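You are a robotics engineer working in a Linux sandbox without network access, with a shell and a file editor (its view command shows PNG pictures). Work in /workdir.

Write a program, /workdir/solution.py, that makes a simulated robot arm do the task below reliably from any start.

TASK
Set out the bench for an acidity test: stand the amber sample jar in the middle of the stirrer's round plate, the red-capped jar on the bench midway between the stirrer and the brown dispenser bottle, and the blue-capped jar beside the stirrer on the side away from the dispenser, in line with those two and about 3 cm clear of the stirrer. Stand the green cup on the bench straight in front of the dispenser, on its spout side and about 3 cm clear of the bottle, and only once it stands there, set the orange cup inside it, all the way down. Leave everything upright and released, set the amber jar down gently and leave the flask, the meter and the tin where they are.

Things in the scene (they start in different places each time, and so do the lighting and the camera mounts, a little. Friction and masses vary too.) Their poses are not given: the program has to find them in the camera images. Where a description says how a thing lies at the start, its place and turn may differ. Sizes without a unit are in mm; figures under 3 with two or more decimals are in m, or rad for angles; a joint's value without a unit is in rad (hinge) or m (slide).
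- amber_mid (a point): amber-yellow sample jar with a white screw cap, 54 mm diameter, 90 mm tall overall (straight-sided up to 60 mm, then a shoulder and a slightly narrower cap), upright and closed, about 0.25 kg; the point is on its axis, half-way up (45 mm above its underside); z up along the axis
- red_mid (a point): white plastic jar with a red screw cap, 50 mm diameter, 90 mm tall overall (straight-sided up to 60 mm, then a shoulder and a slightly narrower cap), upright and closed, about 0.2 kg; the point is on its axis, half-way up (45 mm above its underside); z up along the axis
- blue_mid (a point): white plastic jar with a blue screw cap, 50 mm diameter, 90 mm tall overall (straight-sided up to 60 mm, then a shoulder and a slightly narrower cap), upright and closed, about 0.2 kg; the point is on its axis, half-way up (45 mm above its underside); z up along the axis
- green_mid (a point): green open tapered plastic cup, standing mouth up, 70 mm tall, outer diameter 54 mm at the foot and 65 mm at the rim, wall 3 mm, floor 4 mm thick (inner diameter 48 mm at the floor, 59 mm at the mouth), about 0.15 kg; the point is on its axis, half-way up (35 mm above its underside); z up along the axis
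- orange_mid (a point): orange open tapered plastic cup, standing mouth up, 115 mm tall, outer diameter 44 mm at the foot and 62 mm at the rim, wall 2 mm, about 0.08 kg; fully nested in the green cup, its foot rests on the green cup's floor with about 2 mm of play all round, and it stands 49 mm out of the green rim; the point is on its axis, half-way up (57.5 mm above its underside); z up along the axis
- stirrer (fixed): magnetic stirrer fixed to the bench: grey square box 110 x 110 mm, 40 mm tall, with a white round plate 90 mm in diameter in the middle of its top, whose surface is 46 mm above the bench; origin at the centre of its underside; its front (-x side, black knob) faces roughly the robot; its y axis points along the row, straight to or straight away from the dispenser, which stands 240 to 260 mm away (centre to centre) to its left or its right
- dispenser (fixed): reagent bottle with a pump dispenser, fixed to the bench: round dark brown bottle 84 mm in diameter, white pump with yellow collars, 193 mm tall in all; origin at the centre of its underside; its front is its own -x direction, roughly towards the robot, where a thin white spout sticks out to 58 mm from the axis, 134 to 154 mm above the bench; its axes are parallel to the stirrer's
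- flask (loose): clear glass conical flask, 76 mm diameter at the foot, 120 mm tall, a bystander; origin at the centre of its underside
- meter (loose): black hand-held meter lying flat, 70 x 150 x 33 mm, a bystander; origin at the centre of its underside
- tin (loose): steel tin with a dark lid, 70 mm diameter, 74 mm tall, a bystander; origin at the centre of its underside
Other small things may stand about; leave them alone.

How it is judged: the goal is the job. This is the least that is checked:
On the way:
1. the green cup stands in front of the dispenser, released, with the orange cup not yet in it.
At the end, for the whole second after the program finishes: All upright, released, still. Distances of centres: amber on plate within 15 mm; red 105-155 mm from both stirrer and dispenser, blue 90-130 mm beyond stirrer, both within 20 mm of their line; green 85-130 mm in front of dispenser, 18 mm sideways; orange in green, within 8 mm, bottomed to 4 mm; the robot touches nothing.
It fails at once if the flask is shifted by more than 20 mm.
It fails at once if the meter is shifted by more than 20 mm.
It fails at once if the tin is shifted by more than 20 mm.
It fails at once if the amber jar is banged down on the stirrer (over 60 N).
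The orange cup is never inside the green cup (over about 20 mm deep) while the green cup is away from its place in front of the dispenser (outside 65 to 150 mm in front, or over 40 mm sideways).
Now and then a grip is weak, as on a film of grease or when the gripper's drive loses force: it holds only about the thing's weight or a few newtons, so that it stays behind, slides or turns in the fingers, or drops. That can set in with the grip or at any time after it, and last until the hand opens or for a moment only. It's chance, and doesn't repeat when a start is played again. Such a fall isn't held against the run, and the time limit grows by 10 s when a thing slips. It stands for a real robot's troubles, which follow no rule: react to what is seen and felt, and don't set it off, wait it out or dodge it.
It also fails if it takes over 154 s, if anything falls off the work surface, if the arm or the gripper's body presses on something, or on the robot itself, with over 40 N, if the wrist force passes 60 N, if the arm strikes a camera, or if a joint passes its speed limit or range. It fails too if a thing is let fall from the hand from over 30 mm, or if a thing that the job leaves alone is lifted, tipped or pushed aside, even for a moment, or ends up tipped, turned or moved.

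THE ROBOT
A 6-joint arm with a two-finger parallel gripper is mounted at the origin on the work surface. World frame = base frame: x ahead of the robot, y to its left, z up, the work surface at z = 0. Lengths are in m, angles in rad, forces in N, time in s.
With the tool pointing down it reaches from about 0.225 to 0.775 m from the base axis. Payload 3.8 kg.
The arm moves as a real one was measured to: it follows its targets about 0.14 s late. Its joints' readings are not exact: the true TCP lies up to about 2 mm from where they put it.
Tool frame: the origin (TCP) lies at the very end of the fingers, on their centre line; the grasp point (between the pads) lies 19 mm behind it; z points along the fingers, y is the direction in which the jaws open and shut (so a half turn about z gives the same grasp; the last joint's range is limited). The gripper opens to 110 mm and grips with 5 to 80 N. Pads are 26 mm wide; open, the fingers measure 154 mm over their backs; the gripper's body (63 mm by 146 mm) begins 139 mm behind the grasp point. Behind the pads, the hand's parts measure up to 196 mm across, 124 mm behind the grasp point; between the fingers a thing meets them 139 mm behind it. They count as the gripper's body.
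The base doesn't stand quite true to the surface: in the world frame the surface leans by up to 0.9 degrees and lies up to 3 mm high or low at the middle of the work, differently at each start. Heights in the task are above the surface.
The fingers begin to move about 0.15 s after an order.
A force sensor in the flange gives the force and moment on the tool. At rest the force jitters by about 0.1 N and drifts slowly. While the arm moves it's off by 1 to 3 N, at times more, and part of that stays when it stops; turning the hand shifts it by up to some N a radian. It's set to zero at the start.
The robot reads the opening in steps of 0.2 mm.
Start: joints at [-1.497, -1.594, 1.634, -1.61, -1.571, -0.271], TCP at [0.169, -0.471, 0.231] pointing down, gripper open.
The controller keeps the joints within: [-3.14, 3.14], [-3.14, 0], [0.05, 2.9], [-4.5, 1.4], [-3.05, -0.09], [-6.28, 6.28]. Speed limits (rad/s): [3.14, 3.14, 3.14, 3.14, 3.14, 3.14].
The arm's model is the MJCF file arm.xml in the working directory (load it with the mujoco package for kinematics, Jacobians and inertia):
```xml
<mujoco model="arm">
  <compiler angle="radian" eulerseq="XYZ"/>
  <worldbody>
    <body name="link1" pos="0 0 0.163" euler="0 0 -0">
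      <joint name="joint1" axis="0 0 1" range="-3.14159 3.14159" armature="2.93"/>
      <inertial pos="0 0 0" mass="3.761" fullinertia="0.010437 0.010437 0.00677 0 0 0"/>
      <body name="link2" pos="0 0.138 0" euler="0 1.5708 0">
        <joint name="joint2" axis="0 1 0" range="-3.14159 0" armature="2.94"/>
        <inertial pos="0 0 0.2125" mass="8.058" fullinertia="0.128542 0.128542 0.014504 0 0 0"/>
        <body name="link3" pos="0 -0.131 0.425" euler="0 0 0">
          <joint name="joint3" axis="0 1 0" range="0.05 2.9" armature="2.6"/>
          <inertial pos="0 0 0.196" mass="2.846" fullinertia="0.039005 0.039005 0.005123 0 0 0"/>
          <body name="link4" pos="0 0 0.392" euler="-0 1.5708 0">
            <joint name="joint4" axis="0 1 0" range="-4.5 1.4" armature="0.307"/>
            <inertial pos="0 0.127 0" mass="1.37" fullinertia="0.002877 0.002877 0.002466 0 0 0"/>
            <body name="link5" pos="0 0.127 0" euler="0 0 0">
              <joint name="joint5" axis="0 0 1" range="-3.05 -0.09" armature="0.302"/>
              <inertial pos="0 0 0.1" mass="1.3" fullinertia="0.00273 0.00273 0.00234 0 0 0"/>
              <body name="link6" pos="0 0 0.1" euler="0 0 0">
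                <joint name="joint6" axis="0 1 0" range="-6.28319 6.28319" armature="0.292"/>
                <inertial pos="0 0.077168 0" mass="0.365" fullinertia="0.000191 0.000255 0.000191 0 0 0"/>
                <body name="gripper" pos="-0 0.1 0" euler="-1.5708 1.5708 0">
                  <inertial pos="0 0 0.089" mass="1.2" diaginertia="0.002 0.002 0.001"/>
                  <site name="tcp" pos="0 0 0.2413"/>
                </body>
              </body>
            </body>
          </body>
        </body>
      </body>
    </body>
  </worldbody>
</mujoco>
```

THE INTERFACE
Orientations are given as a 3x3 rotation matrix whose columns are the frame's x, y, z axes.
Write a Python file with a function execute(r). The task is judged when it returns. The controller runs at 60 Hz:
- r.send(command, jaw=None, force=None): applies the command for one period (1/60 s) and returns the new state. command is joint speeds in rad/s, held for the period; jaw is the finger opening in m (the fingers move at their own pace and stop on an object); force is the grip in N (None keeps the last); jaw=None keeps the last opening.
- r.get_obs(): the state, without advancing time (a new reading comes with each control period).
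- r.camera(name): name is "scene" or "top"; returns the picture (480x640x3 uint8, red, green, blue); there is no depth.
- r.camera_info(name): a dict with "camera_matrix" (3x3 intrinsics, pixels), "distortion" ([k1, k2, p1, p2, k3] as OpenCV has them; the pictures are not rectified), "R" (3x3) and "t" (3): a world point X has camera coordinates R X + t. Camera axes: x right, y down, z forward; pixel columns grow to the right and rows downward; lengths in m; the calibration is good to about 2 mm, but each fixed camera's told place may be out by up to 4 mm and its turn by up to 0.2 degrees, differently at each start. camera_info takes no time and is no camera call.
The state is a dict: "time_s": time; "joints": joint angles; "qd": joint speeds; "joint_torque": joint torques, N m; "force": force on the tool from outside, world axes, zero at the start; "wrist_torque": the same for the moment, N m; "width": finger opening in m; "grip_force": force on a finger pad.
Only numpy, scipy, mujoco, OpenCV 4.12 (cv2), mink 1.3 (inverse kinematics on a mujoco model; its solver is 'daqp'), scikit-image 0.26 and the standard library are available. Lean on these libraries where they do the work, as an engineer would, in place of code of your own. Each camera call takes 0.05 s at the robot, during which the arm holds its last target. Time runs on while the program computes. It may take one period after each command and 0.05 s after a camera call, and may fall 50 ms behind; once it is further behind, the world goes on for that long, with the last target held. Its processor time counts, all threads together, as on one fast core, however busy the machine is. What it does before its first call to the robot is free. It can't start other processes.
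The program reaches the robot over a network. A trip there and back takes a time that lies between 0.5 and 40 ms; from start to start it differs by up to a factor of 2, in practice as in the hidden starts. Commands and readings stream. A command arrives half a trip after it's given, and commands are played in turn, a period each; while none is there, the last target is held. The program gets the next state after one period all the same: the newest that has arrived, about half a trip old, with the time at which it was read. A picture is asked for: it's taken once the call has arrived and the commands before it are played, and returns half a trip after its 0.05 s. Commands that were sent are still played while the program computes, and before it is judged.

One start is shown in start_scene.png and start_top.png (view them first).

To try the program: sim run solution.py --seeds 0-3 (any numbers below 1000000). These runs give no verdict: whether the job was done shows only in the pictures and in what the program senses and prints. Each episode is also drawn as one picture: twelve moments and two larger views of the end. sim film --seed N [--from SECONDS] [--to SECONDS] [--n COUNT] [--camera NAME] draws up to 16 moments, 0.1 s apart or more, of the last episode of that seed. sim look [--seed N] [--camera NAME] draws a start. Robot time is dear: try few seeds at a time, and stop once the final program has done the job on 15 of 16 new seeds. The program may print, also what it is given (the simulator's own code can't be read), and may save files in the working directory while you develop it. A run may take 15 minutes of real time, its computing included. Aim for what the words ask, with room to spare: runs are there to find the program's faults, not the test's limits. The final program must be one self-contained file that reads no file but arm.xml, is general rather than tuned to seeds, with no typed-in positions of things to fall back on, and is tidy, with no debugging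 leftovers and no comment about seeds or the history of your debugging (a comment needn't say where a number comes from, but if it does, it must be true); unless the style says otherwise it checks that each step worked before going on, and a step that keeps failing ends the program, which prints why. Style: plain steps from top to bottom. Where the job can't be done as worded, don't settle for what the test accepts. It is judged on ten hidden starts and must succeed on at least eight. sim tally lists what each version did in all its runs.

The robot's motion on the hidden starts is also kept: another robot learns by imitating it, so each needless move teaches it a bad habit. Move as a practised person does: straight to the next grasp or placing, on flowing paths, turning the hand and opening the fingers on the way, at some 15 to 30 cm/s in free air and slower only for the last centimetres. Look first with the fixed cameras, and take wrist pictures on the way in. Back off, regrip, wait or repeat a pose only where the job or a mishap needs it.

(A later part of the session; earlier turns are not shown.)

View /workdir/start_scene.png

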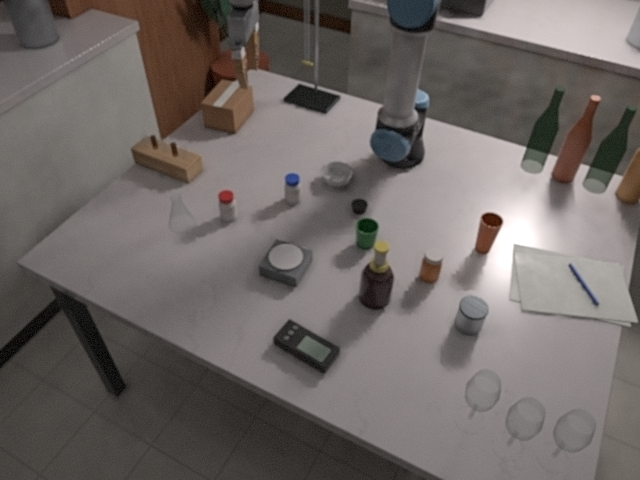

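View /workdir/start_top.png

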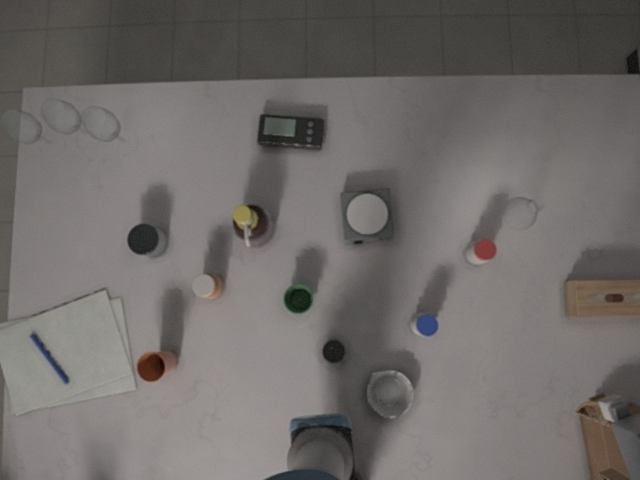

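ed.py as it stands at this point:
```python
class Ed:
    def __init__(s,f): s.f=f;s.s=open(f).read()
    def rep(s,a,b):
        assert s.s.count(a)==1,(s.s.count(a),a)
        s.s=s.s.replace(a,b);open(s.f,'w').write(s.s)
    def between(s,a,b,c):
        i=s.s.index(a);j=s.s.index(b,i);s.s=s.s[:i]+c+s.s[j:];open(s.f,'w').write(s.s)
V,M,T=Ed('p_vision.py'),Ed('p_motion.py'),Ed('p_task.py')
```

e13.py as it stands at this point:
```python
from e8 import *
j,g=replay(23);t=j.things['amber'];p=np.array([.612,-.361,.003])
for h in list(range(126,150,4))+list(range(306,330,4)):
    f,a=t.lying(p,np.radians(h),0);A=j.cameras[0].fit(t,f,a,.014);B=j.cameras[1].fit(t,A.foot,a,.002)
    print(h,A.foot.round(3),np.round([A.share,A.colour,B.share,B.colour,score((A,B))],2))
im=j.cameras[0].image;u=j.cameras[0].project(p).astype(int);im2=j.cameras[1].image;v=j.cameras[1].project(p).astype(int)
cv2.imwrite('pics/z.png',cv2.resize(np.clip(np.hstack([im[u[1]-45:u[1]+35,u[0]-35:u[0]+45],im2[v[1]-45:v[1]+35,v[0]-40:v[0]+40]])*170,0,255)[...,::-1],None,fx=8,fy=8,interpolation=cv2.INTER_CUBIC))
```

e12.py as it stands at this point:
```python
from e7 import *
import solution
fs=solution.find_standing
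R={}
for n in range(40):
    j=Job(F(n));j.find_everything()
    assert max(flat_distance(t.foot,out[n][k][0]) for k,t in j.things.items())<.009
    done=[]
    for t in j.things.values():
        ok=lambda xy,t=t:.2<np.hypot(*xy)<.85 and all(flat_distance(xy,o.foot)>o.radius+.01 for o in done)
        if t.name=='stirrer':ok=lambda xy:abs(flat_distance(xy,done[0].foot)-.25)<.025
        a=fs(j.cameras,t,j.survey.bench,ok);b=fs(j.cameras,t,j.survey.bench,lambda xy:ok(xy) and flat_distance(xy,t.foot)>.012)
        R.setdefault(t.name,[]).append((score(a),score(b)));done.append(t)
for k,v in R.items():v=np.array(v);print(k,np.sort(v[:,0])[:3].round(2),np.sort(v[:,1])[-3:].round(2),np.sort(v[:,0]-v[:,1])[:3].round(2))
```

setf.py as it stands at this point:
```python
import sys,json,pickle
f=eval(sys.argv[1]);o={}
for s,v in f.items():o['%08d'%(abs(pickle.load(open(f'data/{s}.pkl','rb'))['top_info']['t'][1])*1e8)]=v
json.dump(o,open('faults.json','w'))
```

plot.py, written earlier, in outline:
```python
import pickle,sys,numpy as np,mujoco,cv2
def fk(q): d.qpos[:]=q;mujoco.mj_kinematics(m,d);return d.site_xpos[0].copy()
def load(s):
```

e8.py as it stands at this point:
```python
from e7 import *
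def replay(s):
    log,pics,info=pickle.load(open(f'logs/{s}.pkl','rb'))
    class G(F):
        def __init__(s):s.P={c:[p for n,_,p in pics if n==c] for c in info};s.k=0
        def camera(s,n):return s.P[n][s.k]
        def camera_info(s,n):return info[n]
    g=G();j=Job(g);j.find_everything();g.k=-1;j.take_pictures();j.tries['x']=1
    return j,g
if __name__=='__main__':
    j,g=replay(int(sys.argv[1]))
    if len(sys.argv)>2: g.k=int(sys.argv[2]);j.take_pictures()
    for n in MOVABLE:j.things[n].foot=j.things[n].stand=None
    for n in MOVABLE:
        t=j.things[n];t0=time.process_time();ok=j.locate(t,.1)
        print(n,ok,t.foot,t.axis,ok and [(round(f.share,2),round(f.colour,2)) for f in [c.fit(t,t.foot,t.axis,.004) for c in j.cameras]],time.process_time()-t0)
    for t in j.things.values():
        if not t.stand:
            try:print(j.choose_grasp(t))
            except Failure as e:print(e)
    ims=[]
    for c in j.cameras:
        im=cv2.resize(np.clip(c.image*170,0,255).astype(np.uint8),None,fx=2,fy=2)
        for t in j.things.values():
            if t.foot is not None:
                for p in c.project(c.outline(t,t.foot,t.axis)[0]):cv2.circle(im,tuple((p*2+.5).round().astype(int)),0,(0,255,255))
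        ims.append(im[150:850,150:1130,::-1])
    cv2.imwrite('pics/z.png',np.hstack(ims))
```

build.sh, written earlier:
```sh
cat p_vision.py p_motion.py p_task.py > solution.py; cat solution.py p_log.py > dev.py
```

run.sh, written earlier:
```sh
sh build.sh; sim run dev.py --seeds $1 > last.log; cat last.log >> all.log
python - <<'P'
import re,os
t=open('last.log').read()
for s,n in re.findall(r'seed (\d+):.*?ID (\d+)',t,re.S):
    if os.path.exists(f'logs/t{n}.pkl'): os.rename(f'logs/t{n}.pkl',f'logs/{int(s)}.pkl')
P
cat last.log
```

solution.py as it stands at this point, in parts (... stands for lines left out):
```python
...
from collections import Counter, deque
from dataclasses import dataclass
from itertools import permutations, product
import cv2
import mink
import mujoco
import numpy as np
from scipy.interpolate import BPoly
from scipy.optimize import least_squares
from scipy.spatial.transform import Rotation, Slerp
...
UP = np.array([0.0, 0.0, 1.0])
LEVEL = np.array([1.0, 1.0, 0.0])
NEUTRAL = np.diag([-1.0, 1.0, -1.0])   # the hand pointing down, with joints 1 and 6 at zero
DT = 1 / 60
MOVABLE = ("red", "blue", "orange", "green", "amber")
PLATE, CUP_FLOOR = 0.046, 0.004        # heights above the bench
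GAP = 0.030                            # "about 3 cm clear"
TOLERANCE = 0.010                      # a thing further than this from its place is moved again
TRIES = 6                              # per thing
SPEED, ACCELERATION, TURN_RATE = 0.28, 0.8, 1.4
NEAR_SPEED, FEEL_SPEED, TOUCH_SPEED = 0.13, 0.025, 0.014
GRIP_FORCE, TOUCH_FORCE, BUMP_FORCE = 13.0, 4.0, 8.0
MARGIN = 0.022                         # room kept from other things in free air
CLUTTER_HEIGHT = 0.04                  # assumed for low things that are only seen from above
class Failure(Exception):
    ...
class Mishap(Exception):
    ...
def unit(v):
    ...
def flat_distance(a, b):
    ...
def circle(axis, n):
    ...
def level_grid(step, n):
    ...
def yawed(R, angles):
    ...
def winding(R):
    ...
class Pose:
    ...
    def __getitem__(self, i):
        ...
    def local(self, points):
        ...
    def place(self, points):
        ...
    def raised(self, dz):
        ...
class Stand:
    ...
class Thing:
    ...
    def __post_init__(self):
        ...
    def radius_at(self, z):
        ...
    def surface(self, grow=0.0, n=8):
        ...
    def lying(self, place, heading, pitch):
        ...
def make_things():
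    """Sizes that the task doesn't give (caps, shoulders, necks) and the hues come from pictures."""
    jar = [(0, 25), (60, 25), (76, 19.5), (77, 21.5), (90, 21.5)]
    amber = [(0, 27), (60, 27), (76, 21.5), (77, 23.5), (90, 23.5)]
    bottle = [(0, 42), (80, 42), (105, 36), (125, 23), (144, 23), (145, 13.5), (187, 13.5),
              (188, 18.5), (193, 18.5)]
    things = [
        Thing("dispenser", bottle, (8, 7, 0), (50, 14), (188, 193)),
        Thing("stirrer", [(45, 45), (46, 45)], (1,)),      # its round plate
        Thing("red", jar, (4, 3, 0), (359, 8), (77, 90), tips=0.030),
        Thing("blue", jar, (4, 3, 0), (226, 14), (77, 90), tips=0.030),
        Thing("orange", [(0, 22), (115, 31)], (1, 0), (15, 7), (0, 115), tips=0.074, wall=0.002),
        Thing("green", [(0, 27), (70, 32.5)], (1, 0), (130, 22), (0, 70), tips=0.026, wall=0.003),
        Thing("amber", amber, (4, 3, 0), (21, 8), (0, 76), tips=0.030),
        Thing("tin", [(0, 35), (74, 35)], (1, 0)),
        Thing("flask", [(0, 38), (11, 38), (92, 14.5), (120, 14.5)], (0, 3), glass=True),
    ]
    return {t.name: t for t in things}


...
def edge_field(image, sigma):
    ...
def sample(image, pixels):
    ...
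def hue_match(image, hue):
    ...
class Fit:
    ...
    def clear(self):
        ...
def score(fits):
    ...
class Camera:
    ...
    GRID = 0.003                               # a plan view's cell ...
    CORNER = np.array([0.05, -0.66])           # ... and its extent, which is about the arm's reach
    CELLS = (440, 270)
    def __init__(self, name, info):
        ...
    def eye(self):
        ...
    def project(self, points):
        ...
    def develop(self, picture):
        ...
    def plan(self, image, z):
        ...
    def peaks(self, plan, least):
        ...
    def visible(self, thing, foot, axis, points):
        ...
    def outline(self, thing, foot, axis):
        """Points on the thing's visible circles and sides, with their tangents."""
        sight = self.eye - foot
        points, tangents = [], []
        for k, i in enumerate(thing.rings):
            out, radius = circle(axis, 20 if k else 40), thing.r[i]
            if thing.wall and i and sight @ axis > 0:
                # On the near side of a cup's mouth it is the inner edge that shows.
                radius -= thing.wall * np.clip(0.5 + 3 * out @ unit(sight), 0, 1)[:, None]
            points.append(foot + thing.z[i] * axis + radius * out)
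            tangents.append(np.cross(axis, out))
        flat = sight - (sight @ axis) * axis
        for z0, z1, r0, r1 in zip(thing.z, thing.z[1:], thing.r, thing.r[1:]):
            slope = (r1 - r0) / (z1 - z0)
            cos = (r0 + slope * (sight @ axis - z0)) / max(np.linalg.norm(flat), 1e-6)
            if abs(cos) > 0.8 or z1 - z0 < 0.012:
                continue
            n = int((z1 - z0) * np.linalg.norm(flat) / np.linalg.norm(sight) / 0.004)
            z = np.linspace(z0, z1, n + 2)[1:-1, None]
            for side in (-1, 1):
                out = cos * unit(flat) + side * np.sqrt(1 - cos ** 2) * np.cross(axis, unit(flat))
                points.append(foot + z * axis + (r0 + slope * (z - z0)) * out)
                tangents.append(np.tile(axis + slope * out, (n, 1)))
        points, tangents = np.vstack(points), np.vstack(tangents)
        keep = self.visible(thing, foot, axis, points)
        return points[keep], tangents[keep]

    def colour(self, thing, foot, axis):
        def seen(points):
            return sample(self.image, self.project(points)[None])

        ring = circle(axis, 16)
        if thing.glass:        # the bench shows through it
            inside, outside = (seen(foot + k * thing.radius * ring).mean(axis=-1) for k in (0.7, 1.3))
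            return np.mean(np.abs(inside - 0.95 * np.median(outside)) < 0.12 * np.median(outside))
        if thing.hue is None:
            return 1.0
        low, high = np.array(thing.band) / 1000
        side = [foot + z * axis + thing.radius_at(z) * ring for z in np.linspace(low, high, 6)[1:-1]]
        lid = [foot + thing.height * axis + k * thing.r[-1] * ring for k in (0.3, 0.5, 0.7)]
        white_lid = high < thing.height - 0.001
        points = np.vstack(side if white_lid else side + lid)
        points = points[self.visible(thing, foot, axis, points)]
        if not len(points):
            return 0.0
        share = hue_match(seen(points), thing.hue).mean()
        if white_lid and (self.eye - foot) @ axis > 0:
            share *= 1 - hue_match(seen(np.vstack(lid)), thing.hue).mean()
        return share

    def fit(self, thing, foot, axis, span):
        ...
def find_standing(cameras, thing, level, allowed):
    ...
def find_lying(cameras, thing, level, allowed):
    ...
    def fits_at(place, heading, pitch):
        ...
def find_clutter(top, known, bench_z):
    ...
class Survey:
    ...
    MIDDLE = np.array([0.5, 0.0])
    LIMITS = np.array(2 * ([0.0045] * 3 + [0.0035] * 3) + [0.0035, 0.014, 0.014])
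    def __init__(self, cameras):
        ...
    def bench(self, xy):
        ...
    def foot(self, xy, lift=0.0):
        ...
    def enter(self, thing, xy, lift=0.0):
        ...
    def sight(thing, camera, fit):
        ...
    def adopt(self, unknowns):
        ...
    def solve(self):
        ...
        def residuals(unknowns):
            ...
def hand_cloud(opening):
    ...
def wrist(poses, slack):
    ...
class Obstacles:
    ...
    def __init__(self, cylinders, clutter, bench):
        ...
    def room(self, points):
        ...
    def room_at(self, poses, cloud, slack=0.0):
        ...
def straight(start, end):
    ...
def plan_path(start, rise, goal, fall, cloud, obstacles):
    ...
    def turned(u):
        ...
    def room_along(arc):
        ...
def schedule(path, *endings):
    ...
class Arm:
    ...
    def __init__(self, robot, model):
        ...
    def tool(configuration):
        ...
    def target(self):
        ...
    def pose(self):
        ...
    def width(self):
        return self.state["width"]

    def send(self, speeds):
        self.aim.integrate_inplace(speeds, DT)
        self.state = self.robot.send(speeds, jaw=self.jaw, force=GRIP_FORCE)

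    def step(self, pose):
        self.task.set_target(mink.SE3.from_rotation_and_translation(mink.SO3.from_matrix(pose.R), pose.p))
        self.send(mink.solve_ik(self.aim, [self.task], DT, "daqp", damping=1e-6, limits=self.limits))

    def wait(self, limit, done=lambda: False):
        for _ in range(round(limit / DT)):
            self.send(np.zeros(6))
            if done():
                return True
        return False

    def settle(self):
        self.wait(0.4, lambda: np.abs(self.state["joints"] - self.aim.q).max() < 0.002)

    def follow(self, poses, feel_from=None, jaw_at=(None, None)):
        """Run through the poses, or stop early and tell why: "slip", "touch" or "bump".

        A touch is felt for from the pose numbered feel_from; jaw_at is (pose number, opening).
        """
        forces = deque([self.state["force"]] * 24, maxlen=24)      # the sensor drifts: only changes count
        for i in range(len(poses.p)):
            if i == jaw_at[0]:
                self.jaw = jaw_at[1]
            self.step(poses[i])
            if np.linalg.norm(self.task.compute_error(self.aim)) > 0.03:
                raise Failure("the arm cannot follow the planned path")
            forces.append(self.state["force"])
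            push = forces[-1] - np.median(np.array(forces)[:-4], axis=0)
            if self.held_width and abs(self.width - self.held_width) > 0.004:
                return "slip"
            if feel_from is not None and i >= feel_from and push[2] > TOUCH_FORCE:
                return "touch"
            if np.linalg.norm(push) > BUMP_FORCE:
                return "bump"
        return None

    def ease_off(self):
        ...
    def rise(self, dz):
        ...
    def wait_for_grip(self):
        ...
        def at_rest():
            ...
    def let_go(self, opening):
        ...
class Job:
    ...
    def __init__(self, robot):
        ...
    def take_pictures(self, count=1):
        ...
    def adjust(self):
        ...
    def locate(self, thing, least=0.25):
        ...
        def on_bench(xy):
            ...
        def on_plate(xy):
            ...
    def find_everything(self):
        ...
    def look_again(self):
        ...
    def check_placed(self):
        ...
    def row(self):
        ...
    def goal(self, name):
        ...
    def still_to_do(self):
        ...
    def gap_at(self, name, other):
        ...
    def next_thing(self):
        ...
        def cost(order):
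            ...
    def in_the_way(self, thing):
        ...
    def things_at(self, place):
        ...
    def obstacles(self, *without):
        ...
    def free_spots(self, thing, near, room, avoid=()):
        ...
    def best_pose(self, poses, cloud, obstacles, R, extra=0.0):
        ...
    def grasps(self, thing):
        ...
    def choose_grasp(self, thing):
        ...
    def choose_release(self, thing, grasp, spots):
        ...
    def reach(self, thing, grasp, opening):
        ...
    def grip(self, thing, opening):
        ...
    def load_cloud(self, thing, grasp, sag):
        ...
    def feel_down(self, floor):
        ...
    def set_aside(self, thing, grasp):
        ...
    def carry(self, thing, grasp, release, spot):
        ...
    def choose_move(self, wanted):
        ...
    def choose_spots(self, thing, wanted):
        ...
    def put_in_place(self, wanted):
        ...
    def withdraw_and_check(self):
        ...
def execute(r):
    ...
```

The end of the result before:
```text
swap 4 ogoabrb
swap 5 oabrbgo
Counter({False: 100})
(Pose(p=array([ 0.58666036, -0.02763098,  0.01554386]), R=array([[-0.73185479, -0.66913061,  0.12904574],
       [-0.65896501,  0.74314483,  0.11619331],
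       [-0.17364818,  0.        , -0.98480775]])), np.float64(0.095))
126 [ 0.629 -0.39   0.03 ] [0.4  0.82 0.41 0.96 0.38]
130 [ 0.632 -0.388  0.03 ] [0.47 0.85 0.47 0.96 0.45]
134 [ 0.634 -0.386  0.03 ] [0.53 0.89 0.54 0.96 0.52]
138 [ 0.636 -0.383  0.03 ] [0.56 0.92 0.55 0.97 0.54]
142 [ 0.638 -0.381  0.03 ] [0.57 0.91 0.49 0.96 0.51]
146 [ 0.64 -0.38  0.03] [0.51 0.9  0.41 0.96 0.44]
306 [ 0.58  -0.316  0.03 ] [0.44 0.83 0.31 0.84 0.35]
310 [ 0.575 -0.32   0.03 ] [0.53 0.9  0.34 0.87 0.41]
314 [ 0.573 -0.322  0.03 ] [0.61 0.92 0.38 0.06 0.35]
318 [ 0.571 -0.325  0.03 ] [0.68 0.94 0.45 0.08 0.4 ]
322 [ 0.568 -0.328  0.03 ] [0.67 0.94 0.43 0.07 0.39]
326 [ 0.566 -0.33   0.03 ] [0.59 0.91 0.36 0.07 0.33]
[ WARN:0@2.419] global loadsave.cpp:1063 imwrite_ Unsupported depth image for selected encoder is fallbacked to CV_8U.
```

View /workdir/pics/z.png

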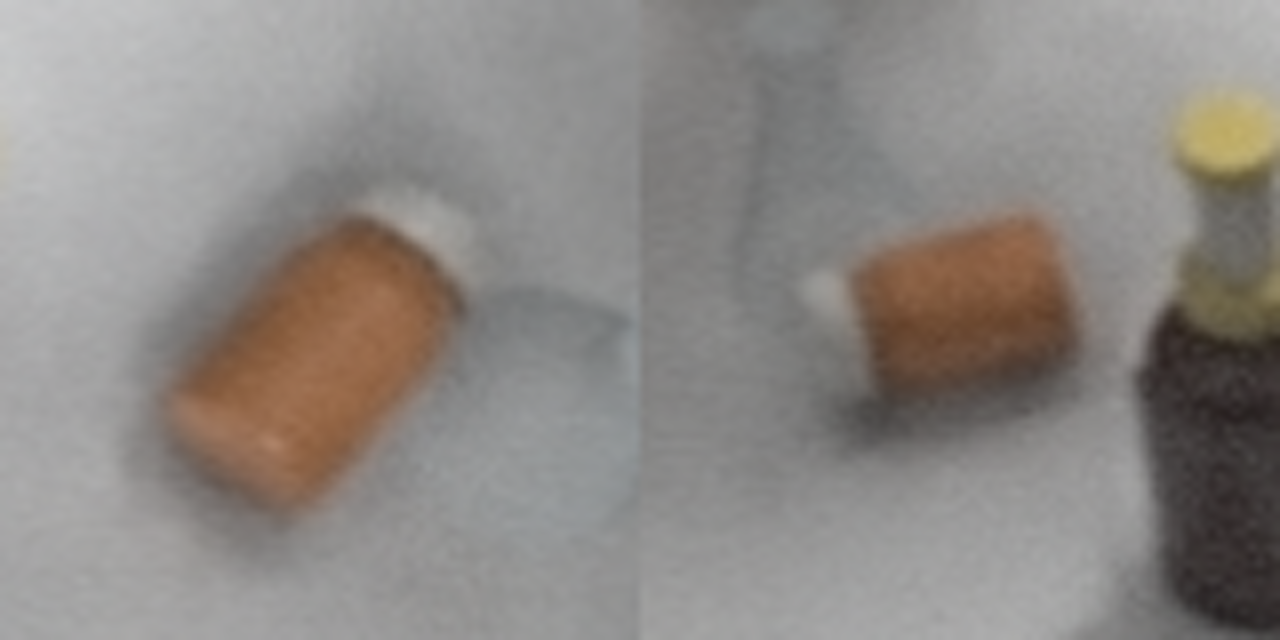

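```bash
cd /workdir; python - <<'E'
from ed import *
V.between("        if white_lid and (self.eye","    def fit(",'''        sight = unit(self.eye - foot)
        if white_lid and sight @ axis > 0.5:
            share *= 1 - hue_match(seen(np.vstack(lid)), thing.hue).mean()
        elif white_lid:        # seen from the side, the cap is brighter than the bench at the other end
            facing = thing.r[-1] * unit(sight - (sight @ axis) * axis)
            cap, bench = seen(foot + facing + np.outer([thing.height - 0.006, -0.007], axis)).mean(axis=-1)[0]
            share *= 1.0 if cap > bench else 0.6
        return share

''')
E
sh build.sh; python e13.py 2>&1| sed -n '4p;10p'; python e12.py; python setf.py "{20:['drop',1,65,20],24:['knock',[['amber',200]],0.09],25:['drop',2,14,3],26:['drop',4,70,20],27:['drop',1,60,20]}"; sh run.sh 20; sh run.sh 24-27
```

```text
134 [ 0.634 -0.386  0.03 ] [0.53 0.56 0.54 0.96 0.47]
314 [ 0.573 -0.322  0.03 ] [0.61 0.55 0.38 0.53 0.36]
dispenser [0.49 0.6  0.61] [0.2  0.22 0.29] [0.31 0.36 0.42]
stirrer [0.91 0.92 0.93] [0.58 0.59 0.76] [0.19 0.38 0.39]
red [0.66 0.69 0.7 ] [0.44 0.45 0.53] [0.19 0.27 0.33]
blue [0.58 0.68 0.68] [0.22 0.24 0.24] [0.44 0.51 0.52]
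orange [0.63 0.64 0.68] [0.49 0.55 0.57] [0.22 0.26 0.32]
green [0.51 0.55 0.58] [0.25 0.26 0.29] [0.43 0.44 0.46]
amber [0.41 0.42 0.45] [0.22 0.36 0.36] [0.24 0.29 0.31]
tin [0.79 0.8  0.81] [0.63 0.64 0.7 ] [0.22 0.23 0.25]
flask [0.39 0.42 0.44] [0.33 0.33 0.34] [0.09 0.13 0.13]
seed 20: ran (68.05 s, 6.33 s of it while the program computed)
  peaks (forces smoothed over 0.04 s; joint_speed as a share of its limit): {'wrist_N': 12.43, 'joint_speed': 0.54}
  printed:
    INJECT 4.5
    Looking again: green slipped out of the fingers.
     18.4 s: set green down, -1 mm from the expected height.
     31.5 s: set green down, -3 mm from the expected height.
     37.2 s: set green down, +1 mm from the expected height.
    Slip: blue slid in the fingers and was set down for a fresh grip.
     49.2 s: set blue down, +1 mm from the expected height.
     55.2 s: set orange down, +1 mm from the expected height.
     60.7 s: set red down, +0 mm from the expected height.
     65.5 s: set amber down, +0 mm from the expected height.
    Done: everything stands in its place.
    ID 57189899
seed 20 drawn, picture: /workdir/pics/film_69_20.png
1 run
seed 24: ran (43.08 s, 1.82 s of it while the program computed)
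  peaks (forces smoothed over 0.04 s; joint_speed as a share of its limit): {'wrist_N': 18.15, 'joint_speed': 0.47}
  printed:
    AFTER KNOCK [('amber', array([0.374, 0.278, 0.002]), array([0., 0., 1.]))]
     14.8 s: set blue down, +1 mm from the expected height.
     19.5 s: set red down, +1 mm from the expected height.
     25.2 s: set green down, +1 mm from the expected height.
     29.9 s: set amber down, +6 mm from the expected height.
     35.7 s: set orange down, +2 mm from the expected height.
    Done: everything stands in its place.
    ID 58147660
seed 25: ran (42.79 s, 0.63 s of it while the program computed)
  peaks (forces smoothed over 0.04 s; joint_speed as a share of its limit): {'wrist_N': 18.9, 'joint_speed': 0.48}
  printed:
      6.0 s: set amber down, +2 mm from the expected height.
    INJECT 9.4583
    Looking again: blue met something on its way and was set aside.
     23.4 s: set blue down, -1 mm from the expected height.
     29.5 s: set red down, -1 mm from the expected height.
     34.9 s: set green down, -0 mm from the expected height.
     40.2 s: set orange down, +0 mm from the expected height.
    Done: everything stands in its place.
    ID 56188592
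seed 26: ran (35.18 s, 1.46 s of it while the program computed)
  peaks (forces smoothed over 0.04 s; joint_speed as a share of its limit): {'wrist_N': 11.9, 'joint_speed': 0.69}
  printed:
      5.6 s: set green down, +0 mm from the expected height.
     12.6 s: set blue down, +0 mm from the expected height.
     17.2 s: set amber down, +1 mm from the expected height.
    INJECT 21.2917
    Looking again: orange slipped out of the fingers.
    Stopped: the arm cannot follow the planned path.
    ID 57297873
seed 27: ran (42.55 s, 2.4 s of it while the program computed)
  peaks (forces smoothed over 0.04 s; joint_speed as a share of its limit): {'wrist_N': 11.28, 'joint_speed': 0.54}
  printed:
    INJECT 4.1333
    Looking again: amber slipped out of the fingers.
     17.7 s: set amber down, +2 mm from the expected height.
     23.9 s: set green down, -1 mm from the expected height.
     28.6 s: set red down, +1 mm from the expected height.
     33.3 s: set blue down, +0 mm from the expected height.
     40.0 s: set orange down, +2 mm from the expected height.
    Done: everything stands in its place.
    ID 56534115
seed 24 drawn, picture: /workdir/pics/film_73_24.png
seed 25 drawn, picture: /workdir/pics/film_73_25.png
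seed 26 drawn, picture: /workdir/pics/film_73_26.png
seed 27 drawn, picture: /workdir/pics/film_73_27.png
4 run
```

```bash
cd /workdir; cat >> e13.py <<'E'
for h in (138,318):
    f,a=t.lying(p,np.radians(h),0);A=j.cameras[0].fit(t,f,a,.014)
    for c in j.cameras:
        s=unit(c.eye-A.foot);fa=unit(s-(s@a)*a)
        for rr in (0.0,.012,.0235):print(h,c.name,rr,sample(c.image,c.project(A.foot+rr*fa+np.outer(np.arange(-.016,.106,.004),a))[None]).min(-1)[0].round(2)[[0,1,2,3,4,5,22,23,24,25,26,27,28,29]])
E
python e13.py 2>&1 | tail -24 | cut -c1-130; python - <<'E'
import pickle,numpy as np
from plot import *
np.set_printoptions(precision=2,suppress=True,linewidth=200)
log,pics,info=pickle.load(open('logs/26.pkl','rb'))
qa=log[0][2]['joints']+np.cumsum([l[0] for l in log],0)/60
for i in range(len(log)-130,len(log),8):print(round(log[i][2]['time_s'],2),log[i][0],qa[i],fk(qa[i]))
E
python plot.py 24 26 31; cp pics/z.png pics/z2.png;python plot.py 25 8.5 13; python -c "
import cv2,numpy as np
a,b=[cv2.resize(cv2.imread(f'pics/{n}.png'),(1000,1300),interpolation=cv2.INTER_AREA) for n in ('z2','z')];cv2.imwrite('pics/z.png',np.hstack([a,b]))"
```

View /workdir/pics/z.png

```text
126 [ 0.629 -0.39   0.03 ] [0.4  0.52 0.41 0.58 0.3 ]
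130 [ 0.632 -0.388  0.03 ] [0.47 0.54 0.47 0.96 0.41]
134 [ 0.634 -0.386  0.03 ] [0.53 0.56 0.54 0.96 0.47]
138 [ 0.636 -0.383  0.03 ] [0.56 0.57 0.55 0.97 0.49]
142 [ 0.638 -0.381  0.03 ] [0.57 0.56 0.49 0.96 0.46]
146 [ 0.64 -0.38  0.03] [0.51 0.56 0.41 0.96 0.4 ]
306 [ 0.58  -0.316  0.03 ] [0.44 0.5  0.31 0.5  0.27]
310 [ 0.575 -0.32   0.03 ] [0.53 0.54 0.34 0.52 0.32]
314 [ 0.573 -0.322  0.03 ] [0.61 0.55 0.38 0.53 0.36]
318 [ 0.571 -0.325  0.03 ] [0.68 0.56 0.45 0.54 0.42]
322 [ 0.568 -0.328  0.03 ] [0.67 0.56 0.43 0.52 0.4 ]
326 [ 0.566 -0.33   0.03 ] [0.59 0.55 0.36 0.51 0.35]
138 top 0.0 [0.92 0.75 0.42 0.4  0.35 0.42 0.51 0.5  0.5  0.57 0.68 0.76 0.83 0.9 ]
138 top 0.012 [0.92 0.92 0.79 0.45 0.4  0.34 0.52 0.51 0.49 0.5  0.59 0.69 0.78 0.84]
138 top 0.0235 [0.85 0.92 0.92 0.82 0.47 0.4  0.49 0.52 0.52 0.49 0.51 0.62 0.7  0.79]
138 scene 0.0 [0.69 0.68 0.7  0.69 0.56 0.37 0.48 0.66 0.73 0.76 0.78 0.8  0.82 0.84]
138 scene 0.012 [0.68 0.68 0.7  0.69 0.54 0.36 0.51 0.69 0.74 0.77 0.78 0.8  0.82 0.84]
138 scene 0.0235 [0.68 0.68 0.7  0.69 0.53 0.35 0.54 0.7  0.75 0.78 0.79 0.81 0.83 0.84]
318 top 0.0 [0.93 0.9  0.83 0.76 0.68 0.57 0.47 0.47 0.48 0.42 0.35 0.4  0.43 0.75]
318 top 0.012 [0.91 0.84 0.77 0.69 0.59 0.5  0.47 0.49 0.41 0.35 0.4  0.44 0.79 0.91]
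318 top 0.0235 [0.85 0.79 0.7  0.62 0.51 0.49 0.49 0.41 0.35 0.4  0.47 0.82 0.91 0.91]
318 scene 0.0 [0.85 0.84 0.82 0.8  0.79 0.76 0.29 0.28 0.28 0.37 0.55 0.69 0.7  0.68]
318 scene 0.012 [0.85 0.84 0.82 0.81 0.79 0.77 0.29 0.28 0.28 0.36 0.54 0.69 0.7  0.68]
318 scene 0.0235 [0.85 0.85 0.82 0.81 0.79 0.78 0.29 0.28 0.28 0.35 0.53 0.69 0.7  0.68]
31.7 [-0.    0.01  0.01 -0.01  0.   -0.  ] [ 0.36 -1.04  1.48 -1.75 -1.61 -0.16] [0.5  0.32 0.01]
31.83 [0. 0. 0. 0. 0. 0.] [ 0.36 -1.04  1.48 -1.75 -1.61 -0.16] [0.5  0.32 0.01]
31.97 [0. 0. 0. 0. 0. 0.] [ 0.36 -1.04  1.48 -1.75 -1.61 -0.16] [0.5  0.32 0.01]
32.1 [0. 0. 0. 0. 0. 0.] [ 0.36 -1.04  1.48 -1.75 -1.61 -0.16] [0.5  0.32 0.01]
32.23 [-0.   -0.06 -0.08  0.14  0.   -0.  ] [ 0.36 -1.05  1.47 -1.74 -1.61 -0.16] [0.5  0.32 0.01]
32.37 [-0.   -0.16 -0.23  0.39  0.   -0.  ] [ 0.36 -1.06  1.45 -1.7  -1.61 -0.16] [0.5  0.32 0.03]
32.5 [ 0.1  -0.52  0.37 -0.34 -0.19  0.69] [ 0.36 -1.1   1.44 -1.67 -1.62 -0.13] [0.5  0.31 0.06]
32.63 [ 0.25 -0.62  0.83 -0.97 -0.45  1.22] [ 0.39 -1.19  1.54 -1.78 -1.67  0.02] [0.5  0.31 0.07]
32.77 [ 0.33 -0.46  0.74 -0.92 -0.6   1.27] [ 0.43 -1.26  1.64 -1.91 -1.74  0.18] [0.49 0.31 0.08]
32.9 [ 0.41 -0.29  0.61 -0.8  -0.75  1.31] [ 0.48 -1.31  1.73 -2.02 -1.83  0.35] [0.49 0.31 0.08]
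33.03 [ 0.47 -0.11  0.46 -0.63 -0.87  1.37] [ 0.54 -1.33  1.8  -2.12 -1.94  0.53] [0.49 0.3  0.09]
33.17 [ 0.5   0.07  0.3  -0.41 -0.96  1.44] [ 0.6  -1.33  1.85 -2.19 -2.06  0.72] [0.48 0.3  0.09]
33.3 [ 0.49  0.23  0.14 -0.12 -0.99  1.56] [ 0.67 -1.31  1.88 -2.22 -2.2   0.92] [0.48 0.3  0.09]
33.43 [ 0.44  0.36 -0.04  0.27 -0.97  1.73] [ 0.73 -1.27  1.89 -2.21 -2.33  1.14] [0.48 0.29 0.1 ]
33.57 [ 0.36  0.46 -0.23  0.76 -0.88  1.99] [ 0.78 -1.21  1.87 -2.14 -2.45  1.39] [0.47 0.29 0.1 ]
33.7 [ 0.23  0.51 -0.37  1.2  -0.7   2.2 ] [ 0.82 -1.15  1.82 -2.   -2.56  1.68] [0.47 0.29 0.1 ]
33.83 [ 0.09  0.53 -0.42  1.33 -0.47  2.2 ] [ 0.84 -1.08  1.77 -1.82 -2.63  1.97] [0.47 0.28 0.09]
```

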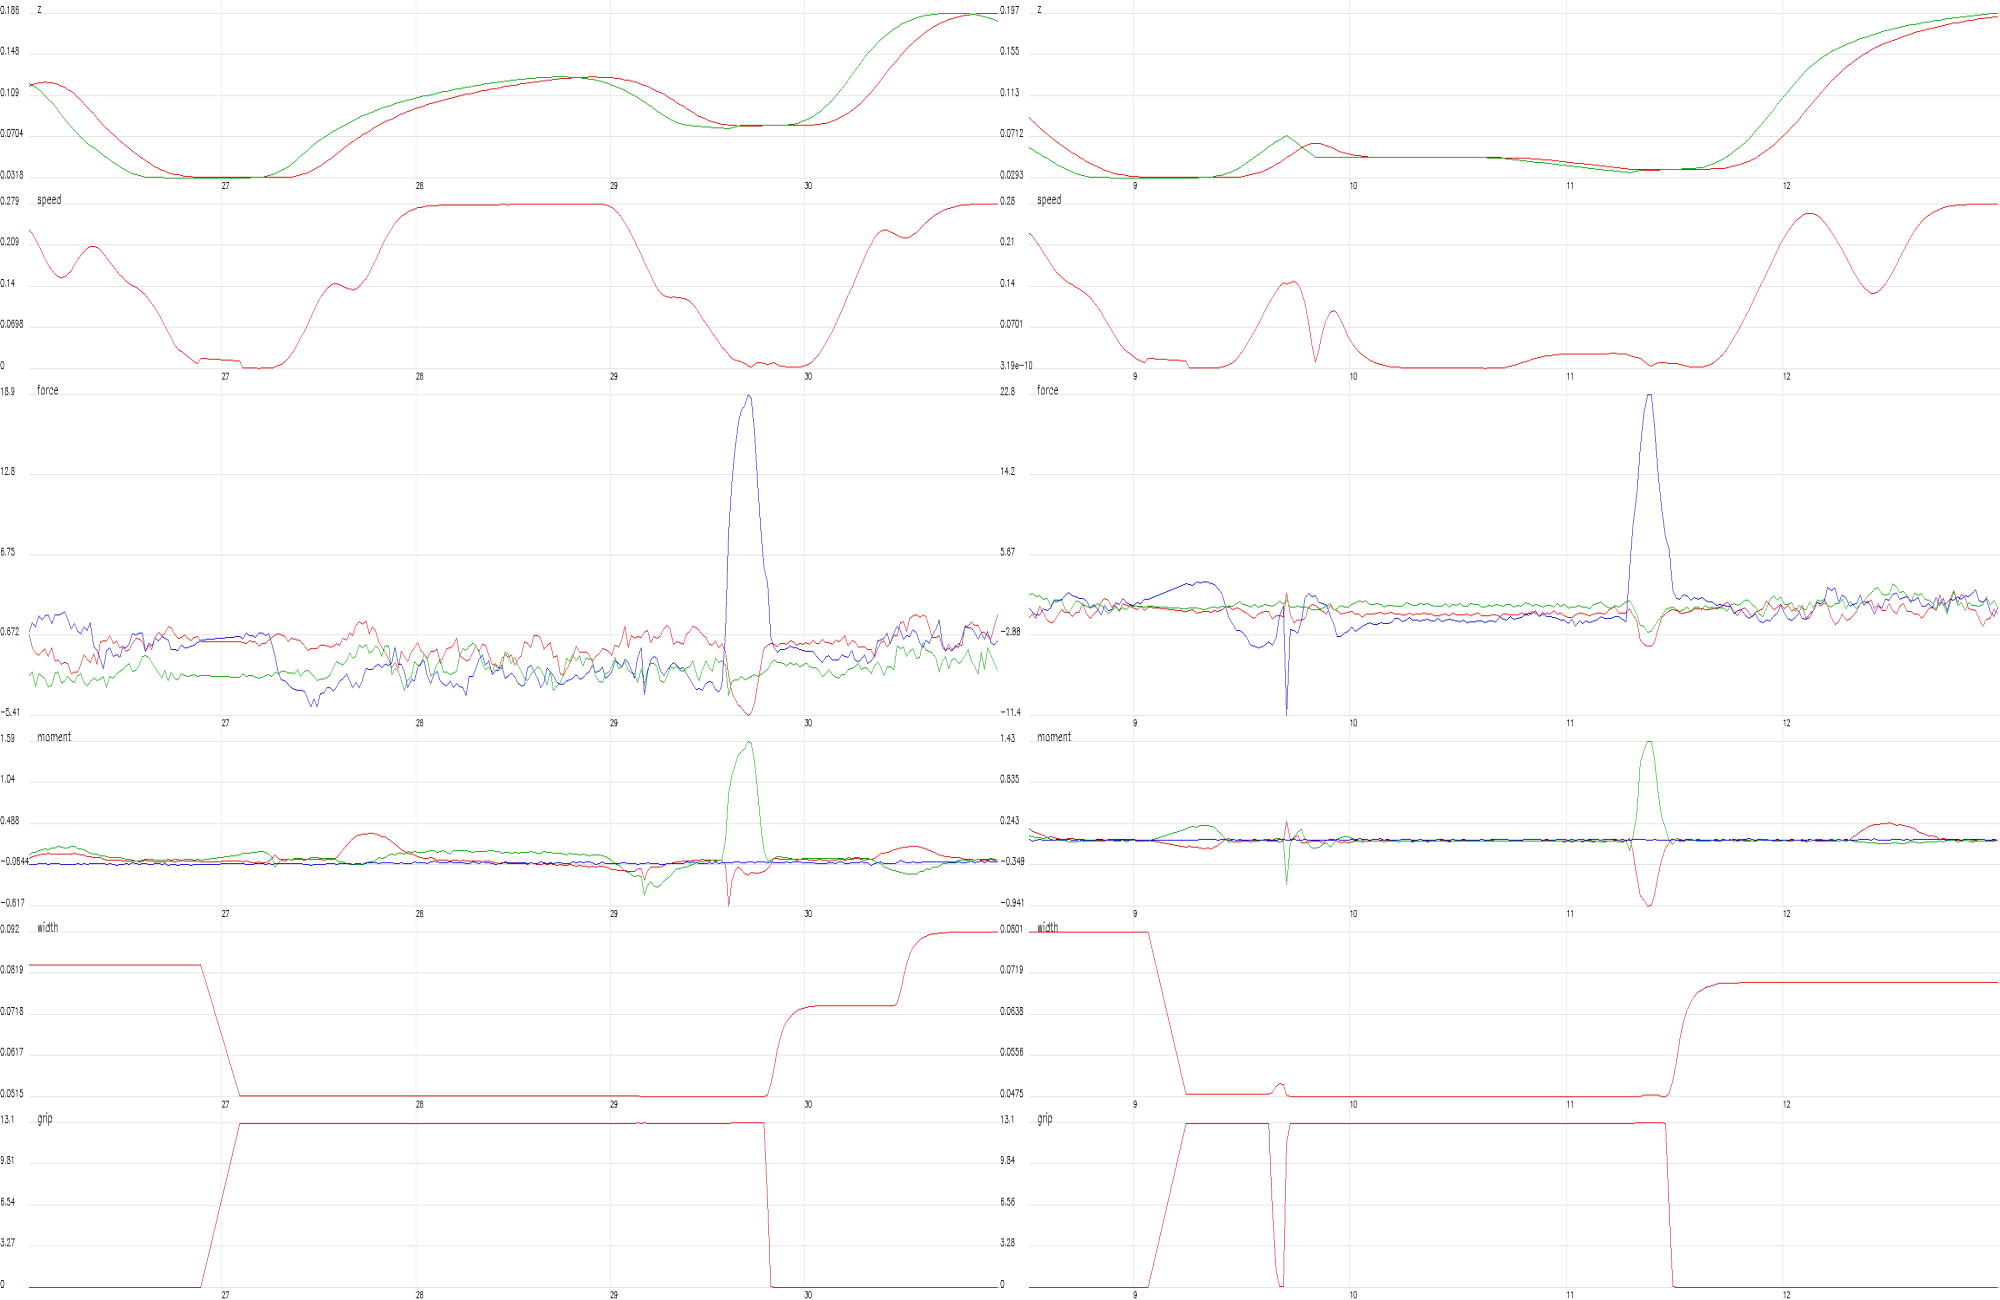

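```bash
cd /workdir; python - <<'E'
from ed import *
M.rep('''            self.step(poses[i])
            if np.linalg.norm(self.task.compute_error(self.aim)) > 0.03:
                raise Failure("the arm cannot follow the planned path")
''','''            self.step(poses[i])
''')
M.between("    def step(self, pose):","    def wait(",'''    def step(self, pose):
        """One period towards the pose; a few more where the joints' speed limit demands it."""
        self.task.set_target(mink.SE3.from_rotation_and_translation(mink.SO3.from_matrix(pose.R), pose.p))
        for _ in range(6):
            self.send(mink.solve_ik(self.aim, [self.task], DT, "daqp", damping=1e-6, limits=self.limits))
            if np.linalg.norm(self.task.compute_error(self.aim)) < 0.005:
                return
        raise Failure("the arm cannot follow the planned path")

''')
V.rep("circle(axis, 20 if k else 40)","circle(axis, 40 if k == 0 and axis[2] > 0.9 else 20)")
V.rep("amber = [(0, 27), (60, 27), (76, 21.5), (77, 23.5), (90, 23.5)]","amber = [(0, 27), (60, 27), (78, 21.5), (79, 23.5), (90, 23.5)]")
V.rep("(21, 8), (0, 76)","(21, 8), (0, 78)")
V.rep("[thing.height - 0.006, -0.007]","[thing.height - 0.005, -0.005]")
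E
sh build.sh; python e13.py 2>&1 | cut -c1-130|sed -n '3,5p;9,11p;13,24p'; python e8.py 23 | tail -2;python e12.py
```

```text
130 [ 0.632 -0.388  0.03 ] [0.54 0.54 0.56 0.97 0.47]
134 [ 0.634 -0.385  0.03 ] [0.6  0.56 0.64 0.96 0.54]
138 [ 0.636 -0.383  0.03 ] [0.64 0.57 0.63 0.97 0.56]
310 [ 0.583 -0.328  0.03 ] [0.54 0.9  0.48 0.58 0.44]
314 [ 0.581 -0.331  0.03 ] [0.62 0.93 0.53 0.58 0.5 ]
318 [ 0.579 -0.332  0.03 ] [0.66 0.95 0.48 0.58 0.5 ]
326 [ 0.566 -0.329  0.03 ] [0.61 0.55 0.29 0.5  0.33]
138 top 0.0 [0.92 0.76 0.43 0.4  0.35 0.42 0.51 0.5  0.5  0.57 0.68 0.76 0.83 0.9 ]
138 top 0.012 [0.91 0.92 0.8  0.45 0.4  0.35 0.51 0.51 0.5  0.5  0.59 0.69 0.77 0.84]
138 top 0.0235 [0.85 0.92 0.92 0.82 0.48 0.4  0.49 0.52 0.52 0.49 0.51 0.61 0.7  0.79]
138 scene 0.0 [0.69 0.68 0.7  0.69 0.56 0.37 0.47 0.65 0.72 0.76 0.78 0.8  0.82 0.84]
138 scene 0.012 [0.69 0.68 0.7  0.69 0.55 0.36 0.5  0.69 0.73 0.77 0.79 0.81 0.82 0.84]
138 scene 0.0235 [0.69 0.68 0.7  0.69 0.53 0.35 0.54 0.7  0.74 0.77 0.79 0.81 0.82 0.84]
318 top 0.0 [0.79 0.7  0.62 0.51 0.49 0.52 0.44 0.37 0.39 0.4  0.66 0.9  0.91 0.9 ]
318 top 0.012 [0.71 0.64 0.52 0.49 0.52 0.52 0.36 0.4  0.41 0.7  0.91 0.91 0.89 0.8 ]
318 top 0.0235 [0.65 0.53 0.5  0.52 0.51 0.5  0.4  0.42 0.73 0.91 0.91 0.88 0.79 0.79]
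318 scene 0.0 [0.81 0.79 0.77 0.74 0.7  0.52 0.34 0.49 0.68 0.7  0.69 0.68 0.7  0.7 ]
318 scene 0.012 [0.81 0.79 0.78 0.75 0.71 0.56 0.33 0.47 0.67 0.69 0.69 0.68 0.7  0.7 ]
amber True [ 0.63578265 -0.38329609  0.03050384] [-0.74314483  0.66913061  0.        ] [(np.float64(0.64), np.float32(0.57)), (np.float64(0.63), np.float32(0.97))] 0.7285617920000003
None
dispenser [0.48 0.6  0.6 ] [0.2  0.22 0.29] [0.31 0.34 0.42]
stirrer [0.91 0.92 0.92] [0.58 0.59 0.76] [0.19 0.38 0.38]
red [0.66 0.69 0.7 ] [0.44 0.45 0.53] [0.19 0.27 0.33]
blue [0.58 0.68 0.68] [0.22 0.24 0.24] [0.44 0.44 0.51]
orange [0.63 0.64 0.68] [0.49 0.54 0.57] [0.22 0.27 0.32]
green [0.51 0.55 0.58] [0.25 0.26 0.29] [0.43 0.44 0.46]
amber [0.42 0.42 0.45] [0.21 0.34 0.36] [0.24 0.28 0.31]
tin [0.79 0.81 0.81] [0.63 0.64 0.7 ] [0.22 0.23 0.25]
flask [0.39 0.42 0.43] [0.33 0.33 0.34] [0.08 0.12 0.13]
```

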